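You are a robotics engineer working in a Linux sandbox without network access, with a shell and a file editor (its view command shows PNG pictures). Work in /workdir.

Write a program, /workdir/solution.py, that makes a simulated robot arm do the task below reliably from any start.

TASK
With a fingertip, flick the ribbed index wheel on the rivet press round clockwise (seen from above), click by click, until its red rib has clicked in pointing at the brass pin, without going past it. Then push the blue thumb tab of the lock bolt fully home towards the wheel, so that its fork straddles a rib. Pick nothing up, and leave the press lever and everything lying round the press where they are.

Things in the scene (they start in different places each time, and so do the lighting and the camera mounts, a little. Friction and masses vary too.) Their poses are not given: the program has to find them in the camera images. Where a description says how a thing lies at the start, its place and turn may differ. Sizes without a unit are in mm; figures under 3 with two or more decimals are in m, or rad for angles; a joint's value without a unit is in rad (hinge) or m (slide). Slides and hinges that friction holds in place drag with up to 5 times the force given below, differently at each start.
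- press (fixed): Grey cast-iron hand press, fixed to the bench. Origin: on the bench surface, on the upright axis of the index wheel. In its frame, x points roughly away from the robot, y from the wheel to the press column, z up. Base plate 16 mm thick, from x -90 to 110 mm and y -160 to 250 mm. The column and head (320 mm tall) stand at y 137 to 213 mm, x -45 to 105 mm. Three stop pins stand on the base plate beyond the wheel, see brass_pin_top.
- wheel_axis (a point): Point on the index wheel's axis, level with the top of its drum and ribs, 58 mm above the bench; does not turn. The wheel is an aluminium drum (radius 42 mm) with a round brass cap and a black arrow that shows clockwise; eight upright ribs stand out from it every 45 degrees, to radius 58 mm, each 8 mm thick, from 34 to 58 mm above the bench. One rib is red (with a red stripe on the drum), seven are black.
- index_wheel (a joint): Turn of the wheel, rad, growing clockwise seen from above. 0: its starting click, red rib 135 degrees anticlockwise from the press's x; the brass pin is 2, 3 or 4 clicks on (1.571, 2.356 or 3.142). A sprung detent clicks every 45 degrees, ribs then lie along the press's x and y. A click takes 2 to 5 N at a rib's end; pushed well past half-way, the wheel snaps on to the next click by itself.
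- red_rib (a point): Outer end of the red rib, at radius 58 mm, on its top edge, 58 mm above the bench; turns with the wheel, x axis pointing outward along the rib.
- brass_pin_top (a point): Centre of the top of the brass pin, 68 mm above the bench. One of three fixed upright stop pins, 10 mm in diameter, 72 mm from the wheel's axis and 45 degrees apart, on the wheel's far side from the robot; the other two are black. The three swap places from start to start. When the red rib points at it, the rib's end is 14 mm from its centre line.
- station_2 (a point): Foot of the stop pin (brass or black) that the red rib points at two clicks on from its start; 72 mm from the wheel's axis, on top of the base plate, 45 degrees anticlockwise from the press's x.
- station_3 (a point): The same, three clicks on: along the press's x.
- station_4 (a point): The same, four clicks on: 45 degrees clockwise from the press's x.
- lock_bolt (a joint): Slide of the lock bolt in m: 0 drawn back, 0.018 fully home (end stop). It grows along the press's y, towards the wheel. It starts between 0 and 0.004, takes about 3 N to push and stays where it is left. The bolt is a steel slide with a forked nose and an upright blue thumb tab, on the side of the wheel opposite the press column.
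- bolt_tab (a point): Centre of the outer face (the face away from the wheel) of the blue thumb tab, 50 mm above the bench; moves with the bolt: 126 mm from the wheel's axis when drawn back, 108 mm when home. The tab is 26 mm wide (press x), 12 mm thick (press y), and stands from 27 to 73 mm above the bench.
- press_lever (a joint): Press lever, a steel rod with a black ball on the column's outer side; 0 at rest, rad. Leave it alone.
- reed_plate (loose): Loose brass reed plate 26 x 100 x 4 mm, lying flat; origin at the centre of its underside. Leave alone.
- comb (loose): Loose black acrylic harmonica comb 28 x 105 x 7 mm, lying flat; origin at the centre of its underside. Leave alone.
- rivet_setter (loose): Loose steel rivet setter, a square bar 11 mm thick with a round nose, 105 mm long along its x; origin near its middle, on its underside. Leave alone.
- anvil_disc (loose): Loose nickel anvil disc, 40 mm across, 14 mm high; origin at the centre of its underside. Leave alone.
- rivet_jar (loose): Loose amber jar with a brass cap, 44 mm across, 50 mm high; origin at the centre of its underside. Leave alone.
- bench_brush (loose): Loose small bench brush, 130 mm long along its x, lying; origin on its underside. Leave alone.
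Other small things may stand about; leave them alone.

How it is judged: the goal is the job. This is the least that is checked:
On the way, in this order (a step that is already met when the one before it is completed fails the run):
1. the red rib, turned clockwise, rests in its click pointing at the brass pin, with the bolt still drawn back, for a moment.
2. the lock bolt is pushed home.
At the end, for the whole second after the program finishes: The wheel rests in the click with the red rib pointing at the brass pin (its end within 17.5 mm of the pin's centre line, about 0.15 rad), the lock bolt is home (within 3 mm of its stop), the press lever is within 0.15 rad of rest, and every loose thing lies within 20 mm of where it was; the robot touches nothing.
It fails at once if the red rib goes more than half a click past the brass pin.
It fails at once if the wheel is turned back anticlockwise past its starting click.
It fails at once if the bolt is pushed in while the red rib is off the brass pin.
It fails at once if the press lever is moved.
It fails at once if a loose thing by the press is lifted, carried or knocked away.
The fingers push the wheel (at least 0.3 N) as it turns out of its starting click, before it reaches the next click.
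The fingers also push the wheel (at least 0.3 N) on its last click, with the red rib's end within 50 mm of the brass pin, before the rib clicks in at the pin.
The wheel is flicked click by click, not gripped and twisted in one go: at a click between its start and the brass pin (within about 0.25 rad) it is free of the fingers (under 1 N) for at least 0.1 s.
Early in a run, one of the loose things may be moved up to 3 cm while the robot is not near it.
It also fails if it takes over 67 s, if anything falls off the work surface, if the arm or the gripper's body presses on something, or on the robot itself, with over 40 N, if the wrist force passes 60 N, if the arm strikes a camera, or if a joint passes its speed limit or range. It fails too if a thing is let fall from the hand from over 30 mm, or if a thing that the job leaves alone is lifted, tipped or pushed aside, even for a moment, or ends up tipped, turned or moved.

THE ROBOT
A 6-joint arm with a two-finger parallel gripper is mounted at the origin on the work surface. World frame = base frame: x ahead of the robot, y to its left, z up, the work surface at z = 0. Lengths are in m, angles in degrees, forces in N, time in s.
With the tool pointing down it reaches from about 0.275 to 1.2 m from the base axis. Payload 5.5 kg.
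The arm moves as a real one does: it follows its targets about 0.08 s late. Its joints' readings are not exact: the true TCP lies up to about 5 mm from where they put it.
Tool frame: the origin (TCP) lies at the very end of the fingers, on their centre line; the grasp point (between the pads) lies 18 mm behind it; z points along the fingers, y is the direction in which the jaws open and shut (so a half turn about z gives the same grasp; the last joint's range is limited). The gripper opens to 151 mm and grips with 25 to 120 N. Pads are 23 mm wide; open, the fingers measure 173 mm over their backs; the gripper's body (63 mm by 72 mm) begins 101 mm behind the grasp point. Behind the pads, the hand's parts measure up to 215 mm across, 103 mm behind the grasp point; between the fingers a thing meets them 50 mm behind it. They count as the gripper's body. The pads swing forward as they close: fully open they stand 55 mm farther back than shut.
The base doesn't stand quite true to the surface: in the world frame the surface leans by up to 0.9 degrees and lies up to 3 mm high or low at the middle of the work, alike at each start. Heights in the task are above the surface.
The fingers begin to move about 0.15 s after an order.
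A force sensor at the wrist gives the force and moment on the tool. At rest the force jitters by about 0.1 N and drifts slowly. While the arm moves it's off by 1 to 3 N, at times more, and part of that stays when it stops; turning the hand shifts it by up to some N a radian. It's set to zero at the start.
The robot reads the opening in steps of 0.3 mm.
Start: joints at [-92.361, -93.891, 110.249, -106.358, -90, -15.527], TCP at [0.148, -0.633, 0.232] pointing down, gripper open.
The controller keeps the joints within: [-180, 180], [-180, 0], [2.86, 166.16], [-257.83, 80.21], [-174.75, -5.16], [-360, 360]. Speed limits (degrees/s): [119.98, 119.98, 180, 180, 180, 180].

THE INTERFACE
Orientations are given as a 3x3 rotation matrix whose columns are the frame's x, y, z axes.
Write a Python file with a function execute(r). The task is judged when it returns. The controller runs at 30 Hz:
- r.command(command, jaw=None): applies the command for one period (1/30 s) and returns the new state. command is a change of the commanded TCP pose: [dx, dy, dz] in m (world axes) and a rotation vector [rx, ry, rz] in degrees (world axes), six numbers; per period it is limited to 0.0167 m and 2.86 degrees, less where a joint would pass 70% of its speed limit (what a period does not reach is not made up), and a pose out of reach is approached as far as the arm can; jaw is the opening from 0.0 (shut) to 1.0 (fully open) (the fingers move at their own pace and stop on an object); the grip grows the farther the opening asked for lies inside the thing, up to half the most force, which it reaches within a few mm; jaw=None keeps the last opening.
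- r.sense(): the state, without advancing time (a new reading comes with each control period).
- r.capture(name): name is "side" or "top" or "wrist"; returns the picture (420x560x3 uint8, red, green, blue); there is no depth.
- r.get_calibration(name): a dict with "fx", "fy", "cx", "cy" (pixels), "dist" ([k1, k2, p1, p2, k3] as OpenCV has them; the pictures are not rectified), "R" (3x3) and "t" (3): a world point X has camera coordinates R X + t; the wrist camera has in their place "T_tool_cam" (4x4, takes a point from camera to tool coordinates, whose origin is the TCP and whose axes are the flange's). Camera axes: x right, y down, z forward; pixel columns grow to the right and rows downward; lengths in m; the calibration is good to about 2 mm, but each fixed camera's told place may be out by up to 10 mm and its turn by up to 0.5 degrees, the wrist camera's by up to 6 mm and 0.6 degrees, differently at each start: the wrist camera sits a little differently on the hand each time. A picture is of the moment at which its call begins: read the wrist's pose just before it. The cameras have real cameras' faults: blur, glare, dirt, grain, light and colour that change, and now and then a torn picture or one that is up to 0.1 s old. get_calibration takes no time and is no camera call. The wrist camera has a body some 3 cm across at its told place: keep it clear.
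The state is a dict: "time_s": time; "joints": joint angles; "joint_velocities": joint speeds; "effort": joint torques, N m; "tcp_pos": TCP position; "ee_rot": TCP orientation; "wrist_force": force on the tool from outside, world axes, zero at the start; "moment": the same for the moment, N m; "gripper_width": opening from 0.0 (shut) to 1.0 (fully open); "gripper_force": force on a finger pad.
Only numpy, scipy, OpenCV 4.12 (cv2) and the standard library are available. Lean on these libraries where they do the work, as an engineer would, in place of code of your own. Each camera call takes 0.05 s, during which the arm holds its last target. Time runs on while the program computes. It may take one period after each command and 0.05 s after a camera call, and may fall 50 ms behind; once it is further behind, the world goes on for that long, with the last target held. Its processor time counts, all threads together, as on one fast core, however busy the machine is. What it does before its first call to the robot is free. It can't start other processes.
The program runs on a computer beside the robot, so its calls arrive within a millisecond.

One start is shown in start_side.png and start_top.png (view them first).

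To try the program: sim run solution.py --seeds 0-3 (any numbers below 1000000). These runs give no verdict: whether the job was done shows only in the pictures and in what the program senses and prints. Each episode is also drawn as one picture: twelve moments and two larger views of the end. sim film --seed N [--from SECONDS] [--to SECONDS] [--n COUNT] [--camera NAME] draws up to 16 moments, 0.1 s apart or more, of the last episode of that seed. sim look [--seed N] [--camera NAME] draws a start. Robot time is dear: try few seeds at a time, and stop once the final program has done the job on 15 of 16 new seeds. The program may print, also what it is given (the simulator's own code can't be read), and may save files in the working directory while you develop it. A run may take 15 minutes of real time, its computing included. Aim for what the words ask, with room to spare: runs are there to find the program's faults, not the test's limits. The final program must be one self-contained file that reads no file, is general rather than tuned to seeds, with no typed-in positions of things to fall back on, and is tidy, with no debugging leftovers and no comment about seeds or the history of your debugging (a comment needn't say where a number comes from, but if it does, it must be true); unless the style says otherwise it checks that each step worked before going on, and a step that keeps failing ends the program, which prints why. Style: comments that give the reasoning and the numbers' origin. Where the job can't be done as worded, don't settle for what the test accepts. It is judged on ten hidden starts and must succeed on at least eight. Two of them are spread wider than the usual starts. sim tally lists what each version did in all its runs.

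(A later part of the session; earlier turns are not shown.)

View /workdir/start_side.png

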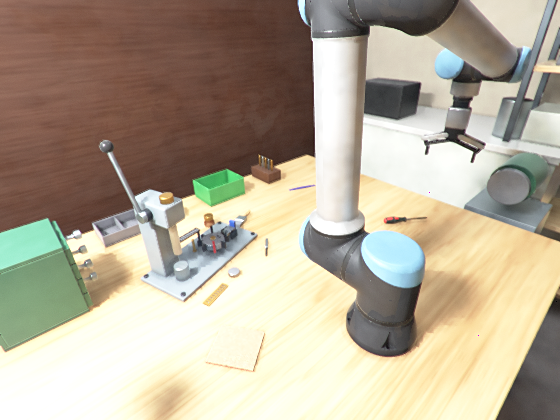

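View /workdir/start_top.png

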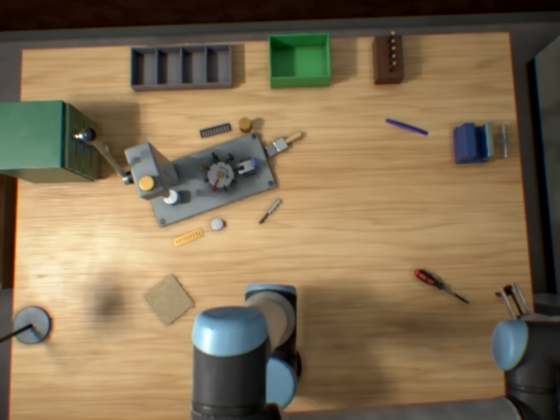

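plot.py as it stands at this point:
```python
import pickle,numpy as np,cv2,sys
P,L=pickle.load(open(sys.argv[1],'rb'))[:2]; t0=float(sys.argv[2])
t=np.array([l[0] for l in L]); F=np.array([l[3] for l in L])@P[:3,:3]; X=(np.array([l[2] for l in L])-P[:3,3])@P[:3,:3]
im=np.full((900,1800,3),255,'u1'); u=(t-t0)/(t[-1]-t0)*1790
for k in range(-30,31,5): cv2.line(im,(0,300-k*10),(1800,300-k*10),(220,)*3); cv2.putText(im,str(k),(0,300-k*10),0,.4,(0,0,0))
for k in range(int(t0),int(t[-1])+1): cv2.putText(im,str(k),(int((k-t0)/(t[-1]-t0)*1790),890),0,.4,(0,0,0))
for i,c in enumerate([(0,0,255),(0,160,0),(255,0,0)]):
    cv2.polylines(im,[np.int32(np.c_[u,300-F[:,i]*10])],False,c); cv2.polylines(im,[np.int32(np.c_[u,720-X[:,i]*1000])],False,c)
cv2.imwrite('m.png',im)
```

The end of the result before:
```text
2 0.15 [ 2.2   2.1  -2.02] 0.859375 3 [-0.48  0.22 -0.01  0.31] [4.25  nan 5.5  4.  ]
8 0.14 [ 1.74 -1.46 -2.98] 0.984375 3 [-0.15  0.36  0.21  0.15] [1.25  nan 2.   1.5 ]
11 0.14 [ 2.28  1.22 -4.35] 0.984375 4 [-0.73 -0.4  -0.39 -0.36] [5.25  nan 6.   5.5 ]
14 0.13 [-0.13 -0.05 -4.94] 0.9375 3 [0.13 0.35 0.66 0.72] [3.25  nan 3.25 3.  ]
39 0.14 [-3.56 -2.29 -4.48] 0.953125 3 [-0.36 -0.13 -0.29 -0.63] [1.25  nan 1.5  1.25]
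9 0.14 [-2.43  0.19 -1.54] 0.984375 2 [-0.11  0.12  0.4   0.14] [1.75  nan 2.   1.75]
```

```bash
cd /workdir; cat solution.py hook_touch.py > probe3.py; sim run probe3.py --seeds 11; python3 plot.py data/log.pk 16
```

View /workdir/m.png

```text
seed 11: ran (31.22 s, 0.72 s of it while the program computed)
  peaks (forces smoothed over 0.04 s; joint_speed as a share of its limit): {'wrist_N': 19.63, 'joint_speed': 0.43}
  printed:
     10.6 s  wheel at [ 0.5543  0.0011 -0.0046], 100% of its outline agrees; the brass pin is 4 clicks on
    top [[0.8, 1.1, 0.5], [0.6, 1.0, 0.5], [0.5, 0.8, 0.3], [0.3, 0.7, 0.4], [0.2, 0.5, 0.3], [0.0, 0.4, 0.3], [-0.1, 0.2, 0.4], [-0.3, 0.1, 5.6], [-0.4, 0.0, 10.9]]
    drum [[0.8, 1.1, 0.3], [0.6, 0.9, 0.3], [0.5, 0.8, 0.3], [0.3, 0.6, 0.3], [0.2, 0.5, 0.2], [0.0, 0.4, 1.9], [-0.1, 0.3, 3.9], [-0.3, 0.3, 6.2], [-0.4, 0.2, 8.4]]
     22.0 s  the wheel took too much force
     22.9 s  flicked: the wheel stands at -0.4 of 180 degrees
     25.5 s  the wheel took too much force
     26.3 s  flicked: the wheel stands at -0.4 of 180 degrees
     28.9 s  the wheel took too much force
     29.8 s  flicked: the wheel stands at -0.4 of 180 degrees
    three flicks failed to bring the wheel to its next click
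seed 11 drawn, picture: /workdir/pics/film_9_11.png
1 run
```

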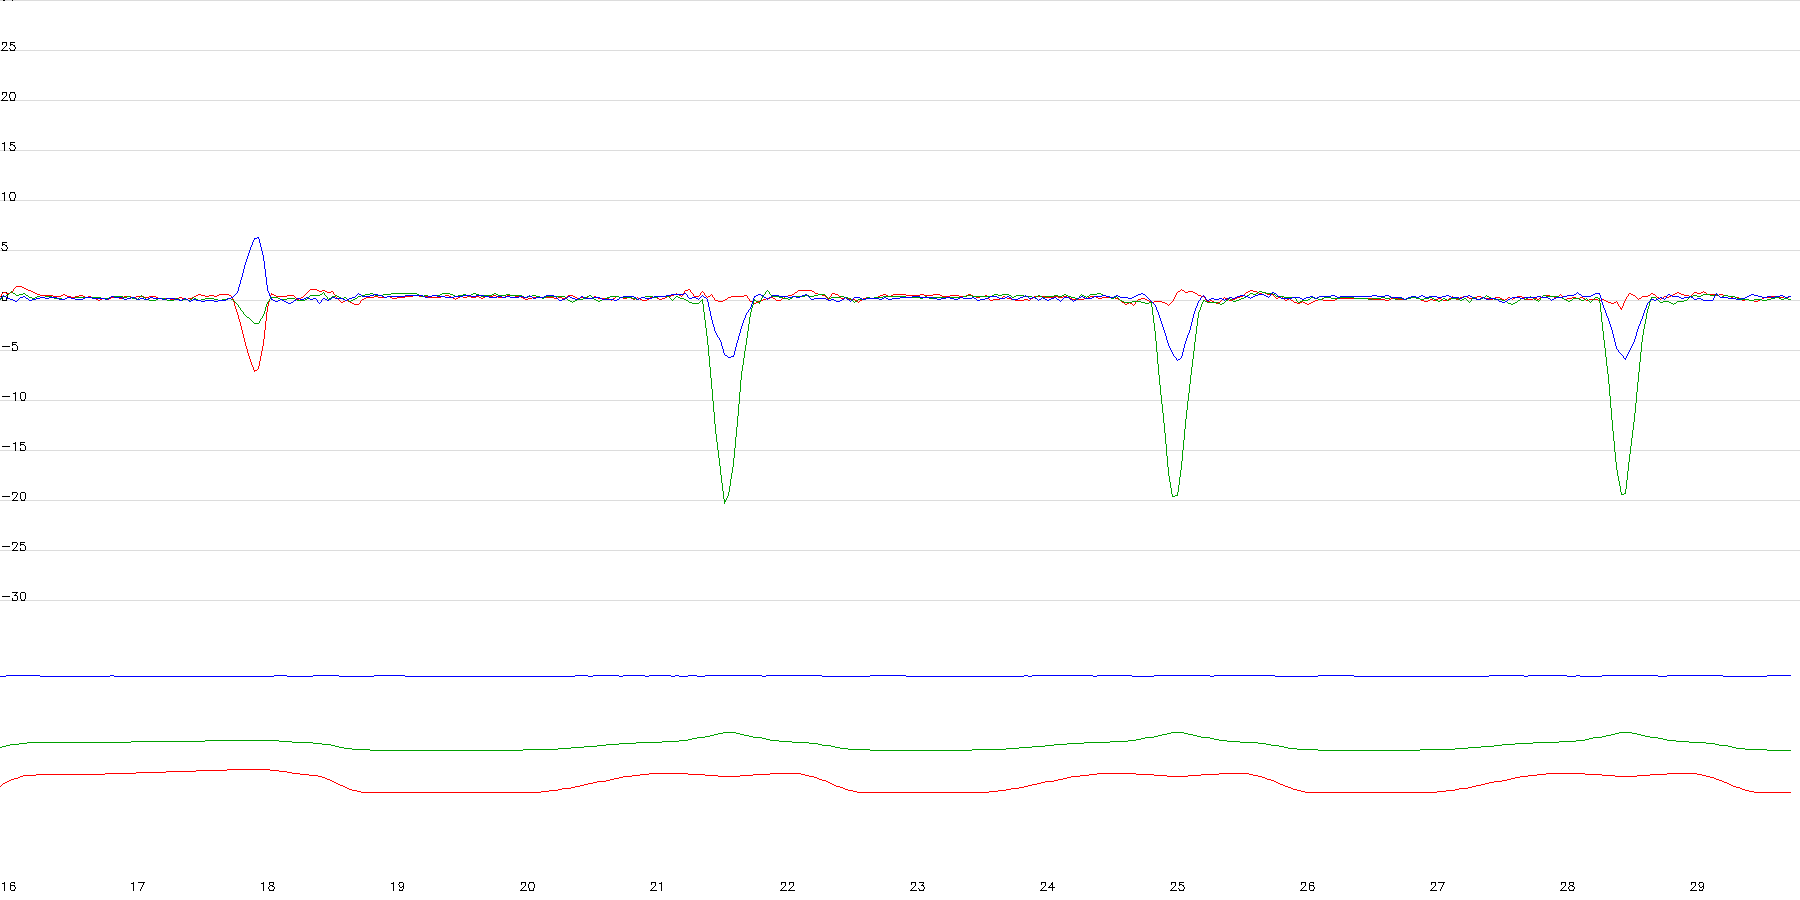

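```bash
cd /workdir; python3 -c "
import pickle,numpy as np
np.set_printoptions(precision=2,suppress=True)
P,L=pickle.load(open('data/log.pk','rb'))
for t,c,x,F,w in L:
  if 21.2<t<21.9:
    a=lambda x:(lambda q:(round(np.degrees(np.arctan2(q[1],q[0]))%360,2),round(np.hypot(*q[:2])*1e3,2),round(q[2]*1e3,2)))((x-P[:3,3])@P[:3,:3])
    print(round(t,2),np.array(a(c)),np.array(a(x)),F@P[:3,:3],w)
"; sim film --seed 11 --from 21.1 --to 21.9 --n 9 --camera wrist
```

View /workdir/pics/film_9_11.png

```text
21.21 [200.74  57.5   44.  ] [201.78  57.49  44.  ] [0.62 0.34 0.58] 0.0
21.24 [200.01  57.5   44.  ] [201.31  57.49  44.  ] [0.34 0.19 0.55] 0.0
21.27 [199.17  57.5   44.  ] [200.71  57.49  44.  ] [0.92 0.03 0.68] 0.0
21.31 [198.22  57.5   44.  ] [199.99  57.48  44.  ] [ 1.01 -0.21  0.11] 0.0
21.34 [197.19  57.5   44.  ] [199.17  57.48  44.  ] [ 0.31 -0.31  0.28] 0.0
21.38 [196.06  57.5   44.  ] [198.24  57.48  44.  ] [ 0.31 -0.35  0.04] 0.0
21.41 [194.86  57.5   44.  ] [197.21  57.48  44.  ] [0.8  0.   0.46] 0.0
21.44 [193.58  57.5   44.  ] [196.17  57.5   44.01] [ 0.26 -3.97  0.07] -0.0
21.48 [192.24  57.5   44.  ] [195.22  57.55  44.04] [ 0.57 -8.31 -1.87] -0.0
21.51 [190.83  57.5   44.  ] [194.26  57.61  44.08] [ -0.05 -12.97  -3.29] -0.0
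21.54 [189.38  57.5   44.  ] [193.27  57.68  44.11] [ -0.17 -17.    -4.08] 0.0
21.57 [190.83  57.5   44.  ] [192.41  57.77  44.13] [ -0.06 -20.31  -5.41] 0.0
21.61 [192.24  57.5   44.  ] [192.33  57.84  44.14] [  0.27 -19.53  -5.79] 0.0
21.64 [193.58  57.5   44.  ] [192.86  57.83  44.15] [  0.39 -16.4   -5.6 ] 0.0
21.68 [194.86  57.5   44.  ] [193.62  57.78  44.13] [  0.38 -12.13  -4.17] -0.0
21.71 [196.06  57.5   44.  ] [194.5   57.71  44.1 ] [ 0.36 -7.48 -2.75] -0.0
21.74 [197.19  57.5   44.  ] [195.39  57.64  44.06] [ 0.44 -4.2  -1.33] -0.0
21.77 [198.22  57.5   44.  ] [196.3   57.57  44.04] [-0.17 -1.32 -0.84] -0.0
21.81 [199.17  57.5   44.  ] [197.2   57.52  44.01] [-0.36  0.03  0.31] -0.0
21.84 [200.01  57.5   44.  ] [198.14  57.5   44.  ] [-0.15 -0.3   0.53] -0.0
21.88 [200.74  57.5   44.  ] [199.05  57.49  44.  ] [0.06 0.5  0.31] -0.0
picture: /workdir/pics/part_0_11.png
```

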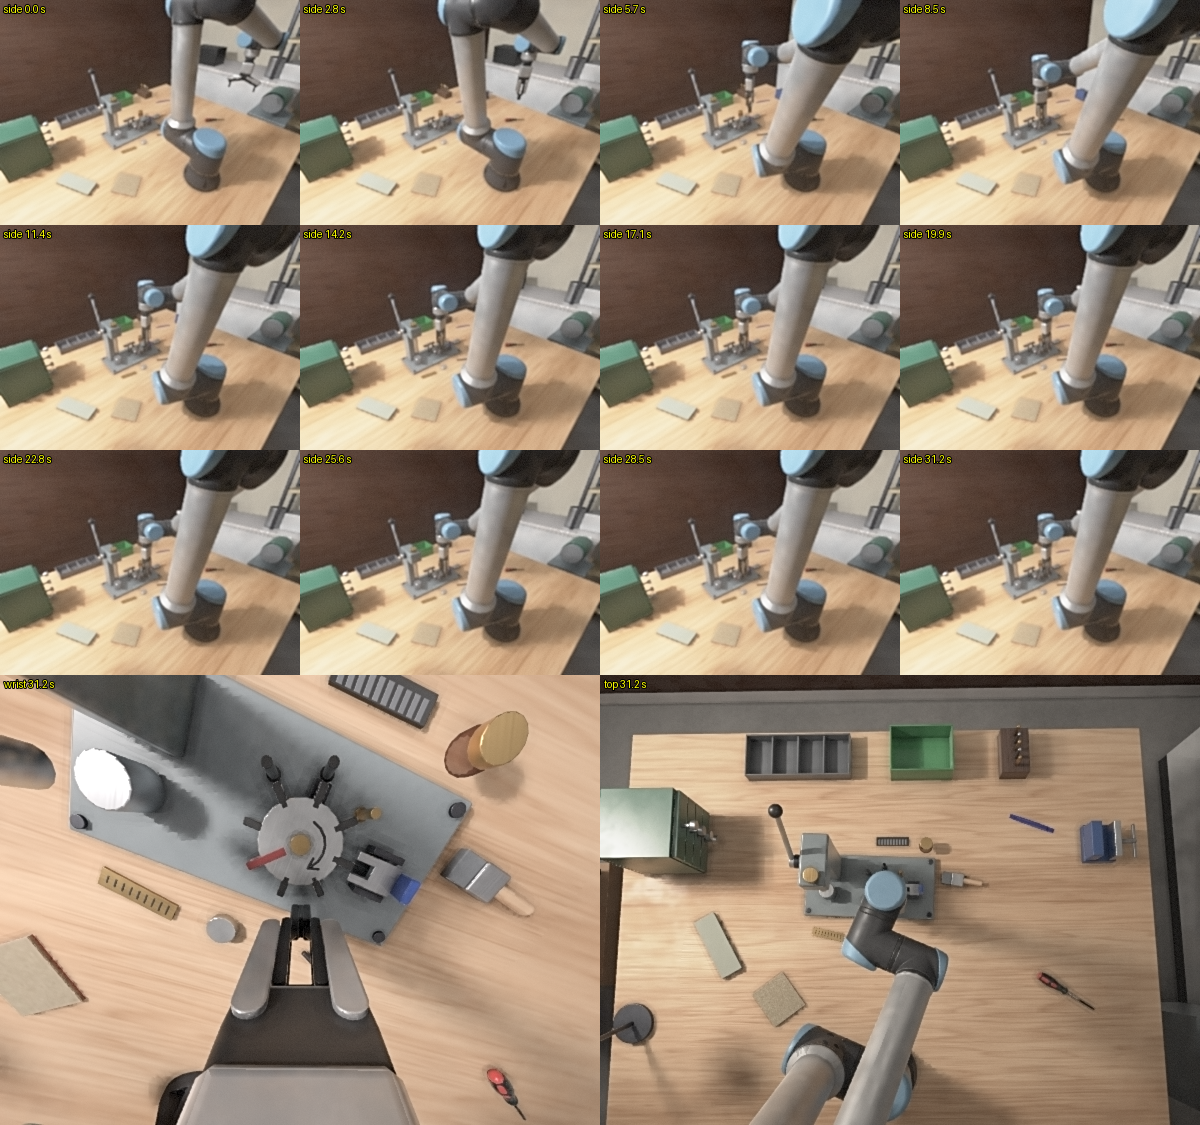

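View /workdir/pics/part_0_11.png

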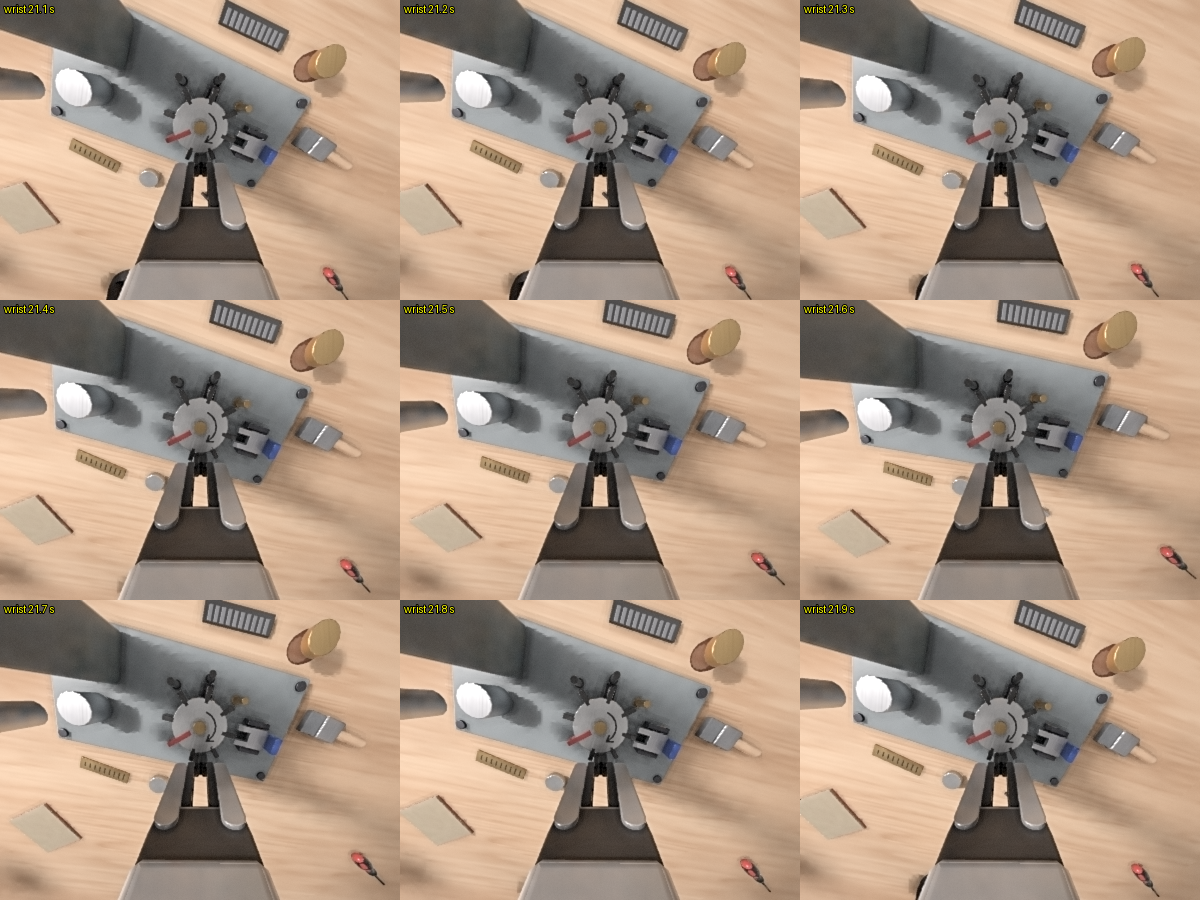

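```bash
cd /workdir; cat > hook_push.py <<'E'

import pickle
def execute(r):
    np.set_printoptions(precision=2,suppress=True)
    cv2.setNumThreads(1); job=Job(r); arm=job.arm
    job.find_press(); job.survey(); P=job.press
    print('bolt',job.read(read_bolt,''))
    arm.move(facing_wheel(P,OUTSIDE_R,ENTRY_AZ,FLICK_Z)); arm.move(facing_wheel(P,INSIDE_R,ENTRY_AZ,FLICK_Z),.02)
    arm.hold(.2); rest=arm.force(); ims=[]; az=ENTRY_AZ
    for d in [0,4,6,7,8,9,10,11,12,13,14,15,16,18,20,22,24,26,28,30,33,36,40,45]:
        for a in np.linspace(az,ENTRY_AZ-d,5)[1:]: arm.step(facing_wheel(P,INSIDE_R,a,FLICK_Z))
        az=ENTRY_AZ-d; arm.hold(.2); v=View(r.capture('wrist'),r.get_calibration('wrist'),arm.tool()); F=(arm.force()-rest)@arm.tool()[:3,:3]
        print(d,round(read_wheel(v,P,job.mount),1),F,np.array(arm.state['moment'])@arm.tool()[:3,:3],arm.state['gripper_force']); ims.append(v.rgb)
        if np.linalg.norm(F)>34: break
    pickle.dump(ims,open('data/push_%d.pk'%job.clicks,'wb'))
E
cat solution.py hook_push.py > probe4.py; sim run probe4.py --seeds 11; sim run probe4.py --seeds 9
```

```text
seed 11: stopped at 22.52 s: the program stopped with an error, or used up its computing time (22.52 s, 0.74 s of it while the program computed)
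  peaks (forces smoothed over 0.04 s; joint_speed as a share of its limit): {'wrist_N': 26.18, 'joint_speed': 0.43}
  printed:
    Traceback (most recent call last):
      File "/workdir/probe4.py", line 563, in execute
        pickle.dump(ims,open('data/push_%d.pk'%job.clicks,'wb'))
        ~~~~~~~~~~~^^^^^^^^^^^^^^^^^^^^^^^^^^^^^^^^^^^^^^^^^^^^^
    OSError: [Errno 27] File too large
     10.6 s  wheel at [ 0.55  0.   -0.  ], 100% of its outline agrees; the brass pin is 4 clicks on
    bolt 0.005500000000000005
    0 -0.6 [-0.19 -0.   -0.13] [ 0.01  0.03 -0.  ] 0.0
    4 -0.5 [-0.18  0.1  -0.17] [0.01 0.04 0.01] 0.0
    6 -0.4 [-0.75  1.64  0.33] [-0.62 -0.11  0.02] 0.8207464638689999
    7 0.1 [-1.41  4.36  0.83] [-1.63 -0.4   0.05] 2.162641215400072
    8 0.6 [-2.16  7.23  1.94] [-2.78 -0.68  0.08] 3.6539611549233086
    9 1.1 [-2.85 10.43  2.7 ] [-3.97 -0.95  0.11] 5.207308763929177
    10 1.6 [-3.48 13.81  3.28] [-5.22 -1.22  0.14] 6.8440299946814775
    11 1.9 [-3.86 17.18  4.63] [-6.54 -1.5   0.17] 8.553973655216396
    12 2.3 [-4.88 20.53  5.25] [-7.92 -1.79  0.21] 10.324240538757294
    13 2.8 [-5.47 23.98  5.96] [-9.32 -2.06  0.24] 12.144762194948271
    14 7.5 [-0.82  2.31 -0.16] [-0.79 -0.2   0.02] 1.079453949088247
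    15 8.6 [-0.59  2.22 -0.07] [-0.71 -0.11  0.02] 0.9586998840677552
    16 9.6 [-0.46  2.27 -0.18] [-0.65 -0.13  0.02] 0.8980518631869927
    18 11.6 [-0.71  1.72 -0.7 ] [-0.51 -0.13  0.01] 0.7556406976073049
    20 13.6 [-0.83  1.3  -0.8 ] [-0.41 -0.11  0.01] 0.5923715815879405
    22 15.7 [-0.57  0.98 -0.85] [-0.28 -0.11  0.01] 0.4562639055208495
    24 17.7 [-0.34  1.21 -0.63] [-0.19 -0.02  0.01] 0.301113179884851
    26 19.7 [-0.05  0.92 -0.27] [-0.09  0.06  0.01] 0.1393770327558741
    28 22.0 [-0.32  0.75  0.07] [0.02 0.03 0.  ] 0.0
    30 33.7 [-1.08 -0.86 -0.94] [ 0.61 -0.2  -0.01] 0.8144225466821808
    33 36.9 [-0.89 -1.51 -1.17] [ 0.83 -0.31 -0.01] 1.1189111303247046
    36 40.0 [-1.58 -2.1  -1.38] [ 0.98 -0.39 -0.02] 1.3557883266184945
    40 44.0 [-1.15 -1.23 -1.4 ] [ 0.72 -0.34 -0.01] 0.9939391837542644
    45 44.3 [-0.03  0.48 -0.23] [ 0.04  0.02 -0.  ] 0.0
seed 11 drawn, picture: /workdir/pics/film_10_11.png
1 run
seed 9: stopped at 21.34 s: the program stopped with an error, or used up its computing time (21.34 s, 0.39 s of it while the program computed)
  peaks (forces smoothed over 0.04 s; joint_speed as a share of its limit): {'wrist_N': 30.19, 'joint_speed': 0.42}
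  printed:
    Traceback (most recent call last):
      File "/workdir/probe4.py", line 563, in execute
        pickle.dump(ims,open('data/push_%d.pk'%job.clicks,'wb'))
        ~~~~~~~~~~~^^^^^^^^^^^^^^^^^^^^^^^^^^^^^^^^^^^^^^^^^^^^^
    OSError: [Errno 27] File too large
      9.4 s  wheel at [ 0.49 -0.05 -0.  ], 98% of its outline agrees; the brass pin is 2 clicks on
    bolt 0.0017500000000000016
    0 -0.3 [-0.04 -0.39  0.07] [-0.02  0.02 -0.  ] 0.0
    4 -0.1 [-0.01 -0.2  -0.12] [-0.02  0.02 -0.  ] 0.0
    6 0.1 [-0.45  1.65  0.95] [-0.74 -0.14  0.02] 0.9160666163006681
    7 0.5 [-0.86  4.28  3.1 ] [-1.81 -0.35  0.06] 2.261802262655692
    8 0.7 [-1.03  7.32  5.66] [-3.02 -0.5   0.09] 3.7620221584802493
    9 1.3 [-1.01 10.45  8.36] [-4.31 -0.64  0.13] 5.353151017916389
    10 1.9 [-1.15 13.95 10.72] [-5.69 -0.75  0.17] 7.052395578939468
    11 2.4 [-1.63 17.59 13.62] [-7.13 -0.85  0.21] 8.822809952544048
    12 2.8 [-1.64 21.43 16.74] [-8.64 -0.91  0.25] 10.669813533313572
    13 6.8 [-0.11  0.47 -1.28] [-0.37 -0.19  0.01] 0.5315324339426297
    14 7.3 [-0.92  2.36  0.06] [-1.18 -0.41  0.03] 1.5820015461940784
    15 7.9 [-1.61  5.43  1.87] [-2.27 -0.64  0.05] 2.9554005194222555
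    16 9.7 [-0.59  1.54 -0.53] [-0.67 -0.25  0.01] 0.8947883194196038
    18 11.7 [-0.69  1.27 -0.95] [-0.54 -0.24  0.01] 0.7479305626111454
    20 13.9 [-0.56  0.67 -1.24] [-0.42 -0.28  0.01] 0.619384887504566
    22 15.9 [-0.24  0.38 -1.2 ] [-0.31 -0.16  0.01] 0.4535558478346502
    24 18.0 [-0.06  0.14 -0.45] [-0.22 -0.09  0.02] 0.28926849191520887
    26 20.1 [-0.15 -0.2  -0.47] [-0.11 -0.01  0.  ] 0.12994496482406248
    28 22.6 [ 0.5  -0.26 -0.11] [-0.01  0.02  0.01] 0.0
    30 34.2 [-0.07 -2.01 -0.83] [ 0.68 -0.11 -0.02] 0.897123357426608
    33 37.5 [-0.1  -2.73 -0.68] [ 0.84 -0.13 -0.03] 1.103560717383516
    36 40.6 [-0.73 -2.78 -1.25] [ 1.01 -0.24 -0.03] 1.3467681439215085
    40 44.2 [-0.12 -1.72 -0.68] [ 0.58 -0.12 -0.02] 0.7622950830045738
    45 44.6 [ 0.07 -0.33  0.2 ] [-0.01  0.02 -0.  ] 0.0
seed 9 drawn, picture: /workdir/pics/film_11_9.png
1 run
```

```bash
cd /workdir; rm -f data/push_*; cat > hook_var.py <<'E'

import pickle
def execute(r):
    np.set_printoptions(precision=1,suppress=True,linewidth=250)
    cv2.setNumThreads(1); job=Job(r); arm=job.arm
    job.find_press(); job.survey(); P=job.press; ims=[]
    for name,dr,z,hd in [('outer',4*MM,FLICK_Z,0),('base',0,FLICK_Z,0),('shallow',0,53*MM,0),('turned',0,FLICK_Z,-90),('base',0,FLICK_Z,0),('deep',0,38*MM,0)]:
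        at=lambda R,a:hand_at(P,polar(R,a,z),a-180+hd)
        arm.move(at(OUTSIDE_R,ENTRY_AZ)); arm.move(at(INSIDE_R+dr,ENTRY_AZ),.03); arm.hold(.1); rest=arm.force(); F=[]
        for d in np.r_[np.arange(0,18,.6),np.arange(18,45.1,1.5)]:
            arm.step(at(INSIDE_R+dr,ENTRY_AZ-d)); F.append((arm.force()-rest)@facing_wheel(P,1,ENTRY_AZ-d,0)[:3,:3])
            if np.linalg.norm(F[-1])>40: break
        F=np.array(F); print(name,'\n',F.T[:,8:40])
        arm.hold(.15); arm.move(at(OUTSIDE_R,ENTRY_AZ-d),.04,99); arm.follow(lambda s:at(OUTSIDE_R,ENTRY_AZ-d*(1-s)),.9)
        print(job.read(read_wheel,''))
E
cat solution.py hook_var.py > probe5.py; sim run probe5.py --seeds 11
```

```text
seed 11: ran (44.57 s, 0.73 s of it while the program computed)
  peaks (forces smoothed over 0.04 s; joint_speed as a share of its limit): {'wrist_N': 24.69, 'joint_speed': 0.48}
  printed:
     10.6 s  wheel at [ 0.6  0.  -0. ], 100% of its outline agrees; the brass pin is 4 clicks on
    outer 
     [[-0.3 -0.1 -0.1 -0.5 -0.1 -0.  -0.2 -0.9 -1.3 -1.5 -2.3 -2.7 -2.6 -3.4 -3.5 -4.2 -4.3 -4.9  0.2 -1.5 -1.4 -0.9 -0.9 -0.8 -0.8 -1.3 -0.6 -1.1 -1.1 -0.9 -0.7 -1.2]
     [ 0.3  0.4  0.2  0.2  0.5  0.3  1.9  3.6  5.2  7.1  9.1 11.  13.  15.3 17.8 19.4 21.8 23.8 -1.9  4.7  2.8  1.7  2.2  2.7  2.5  2.   1.7  1.4  2.   1.7  1.6  1.1]
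     [ 0.3 -0.1  0.2  0.9  0.4  0.3  0.6  1.1  1.2  1.9  2.5  3.   3.9  3.9  4.4  4.8  5.   5.6 -0.5 -0.1 -0.1 -0.6 -0.7 -0.3 -0.4 -0.8 -0.7 -0.8 -1.7 -1.  -1.  -0.4]]
    44.36825669779729
    base 
     [[-0.4 -0.2 -0.4  0.1 -0.9 -1.1 -1.1 -1.3 -1.8 -1.9 -2.7 -3.  -3.7 -4.  -4.4 -4.6 -6.6 -1.3 -1.2 -1.2 -0.9 -1.  -1.1 -1.1 -1.9 -1.9 -0.9 -1.7 -0.7 -0.9 -1.1 -0.1]
     [-0.2  0.  -0.1  0.3  2.2  3.6  5.3  7.3  8.8 10.9 13.  15.6 17.1 19.3 21.2 23.5 25.7  3.3  1.9  2.8  2.6  2.2  2.2  2.7  2.8  2.8  2.3  1.2  0.7  1.3  1.1  0.8]
     [ 0.  -0.1  0.1 -0.2  0.3  0.8  1.4  1.8  2.2  2.9  3.5  3.8  4.3  4.3  4.8  5.   4.3 -0.7 -1.1 -0.7 -0.5 -0.6 -0.7 -1.  -1.2 -1.1 -1.5 -0.7 -0.6 -0.5 -0.5 -0.5]]
    89.28280924767566
    shallow 
     [[-0.2 -0.1  0.1 -0.  -0.4 -0.8 -1.3 -0.8 -0.5 -0.8 -0.5 -1.  -1.  -1.  -0.9 -1.3 -0.6 -1.2 -0.9 -0.7 -0.5 -0.6 -0.9 -0.9 -0.6 -1.6 -1.6 -1.3 -0.7 -0.5 -0.9 -0.7]
     [ 0.2  0.2  0.3  0.   1.4  2.8  4.1  3.6  3.5  3.2  3.2  3.2  3.   2.9  3.   3.   3.   2.6  2.7  2.4  2.2  2.4  2.6  2.8  2.3  2.   1.8  1.8  1.5  0.8  0.9  1. ]
     [-0.3 -0.5  0.1  0.5  0.8  0.4  0.9  0.9  0.9  0.8  0.5  0.7  0.5  0.3  0.4  0.4  0.3  0.3  0.1 -0.3 -0.3 -0.3 -0.  -0.6 -0.7 -1.  -0.7 -0.7 -0.5 -0.1 -0.4 -0.1]]
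    134.78411857934975
    turned 
     [[-0.1  0.1 -0.  -0.4 -1.  -1.6 -1.8 -2.1 -2.4 -2.1 -2.6 -3.1 -3.7 -4.1 -0.1 -0.7 -0.8 -0.5  0.1 -0.1  0.2 -0.  -0.2 -0.2  0.1 -0.2 -0.4  0.1 -0.4  0.1  0.3 -0.1]
     [-0.3 -0.1  2.2  3.9  6.2  8.1 10.1 12.4 14.6 16.4 18.6 20.9 22.9 25.1 -1.9  5.5  3.4  2.3  1.9  2.2  1.7  1.8  1.7  2.4  2.4  1.6  1.4  1.7  1.   0.7  0.8  0. ]
     [ 0.6  0.5  0.5  1.3  2.1  2.5  3.1  4.   4.3  5.2  5.8  6.   6.8  7.4  0.5  0.2 -0.2  0.1 -0.4 -0.5 -0.4 -0.7 -0.3 -0.3 -0.4 -0.7 -1.5 -1.  -0.9 -0.6  0.4  0.2]]
    180.4733467948447
    base 
     [[ 0.1  0.2  0.  -0.1 -0.8 -1.2 -1.1 -1.  -1.2 -1.  -1.5 -1.6 -1.4 -1.5 -1.4 -1.  -1.5 -1.6 -1.2 -1.4 -1.2 -1.4 -1.7 -1.2 -1.7 -1.3 -1.4 -1.4 -1.2 -0.6 -0.7 -0.5]
     [ 0.1  0.  -0.2 -0.2  1.6  2.8  3.5  3.5  3.3  3.2  3.1  3.   2.9  2.5  2.6  2.4  2.1  2.1  2.   2.1  2.1  2.2  2.1  2.6  2.8  1.9  1.8  1.7  1.5  1.6  0.9  1.6]
     [-0.4 -0.5  0.   0.   0.3  0.8  0.6  0.7  0.8  0.5  0.5  0.5  0.2  0.3 -0.1  0.  -0.1 -0.5 -0.6 -0.6 -1.  -1.1 -1.3 -1.5 -1.6 -1.6 -1.2 -1.2 -0.8 -0.9 -0.5 -0.5]]
    225.4265410085911
    deep 
     [[-0.5 -0.1  0.1  0.1 -0.4 -0.2 -0.7 -1.1 -1.  -0.8 -0.8 -0.9 -1.2 -0.9 -1.2 -1.3 -1.6 -0.9 -0.8 -1.4 -0.6 -1.  -1.2 -1.1 -1.6 -1.5 -1.6 -1.3 -0.7 -0.9 -0.6 -0.1]
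     [ 0.2 -0.  -0.4 -0.1  1.8  3.3  3.4  3.5  2.9  3.1  2.7  2.8  2.8  2.7  2.8  2.3  2.4  2.   1.9  1.8  1.9  1.9  1.6  2.1  2.2  1.9  1.8  1.5  1.   0.9  1.   0.3]
     [ 0.1 -0.2 -0.1  0.1  0.6  0.8  1.4  1.6  0.7  0.4  0.4  0.5  0.2 -0.3 -0.1 -0.1 -0.   0.1 -0.3 -0.5 -0.5 -0.8 -0.4 -0.8 -0.7 -0.7 -0.8 -0.4 -0.3 -1.1 -0.8 -0.5]]
    -87.48858673160268
seed 11 drawn, picture: /workdir/pics/film_12_11.png
1 run
```

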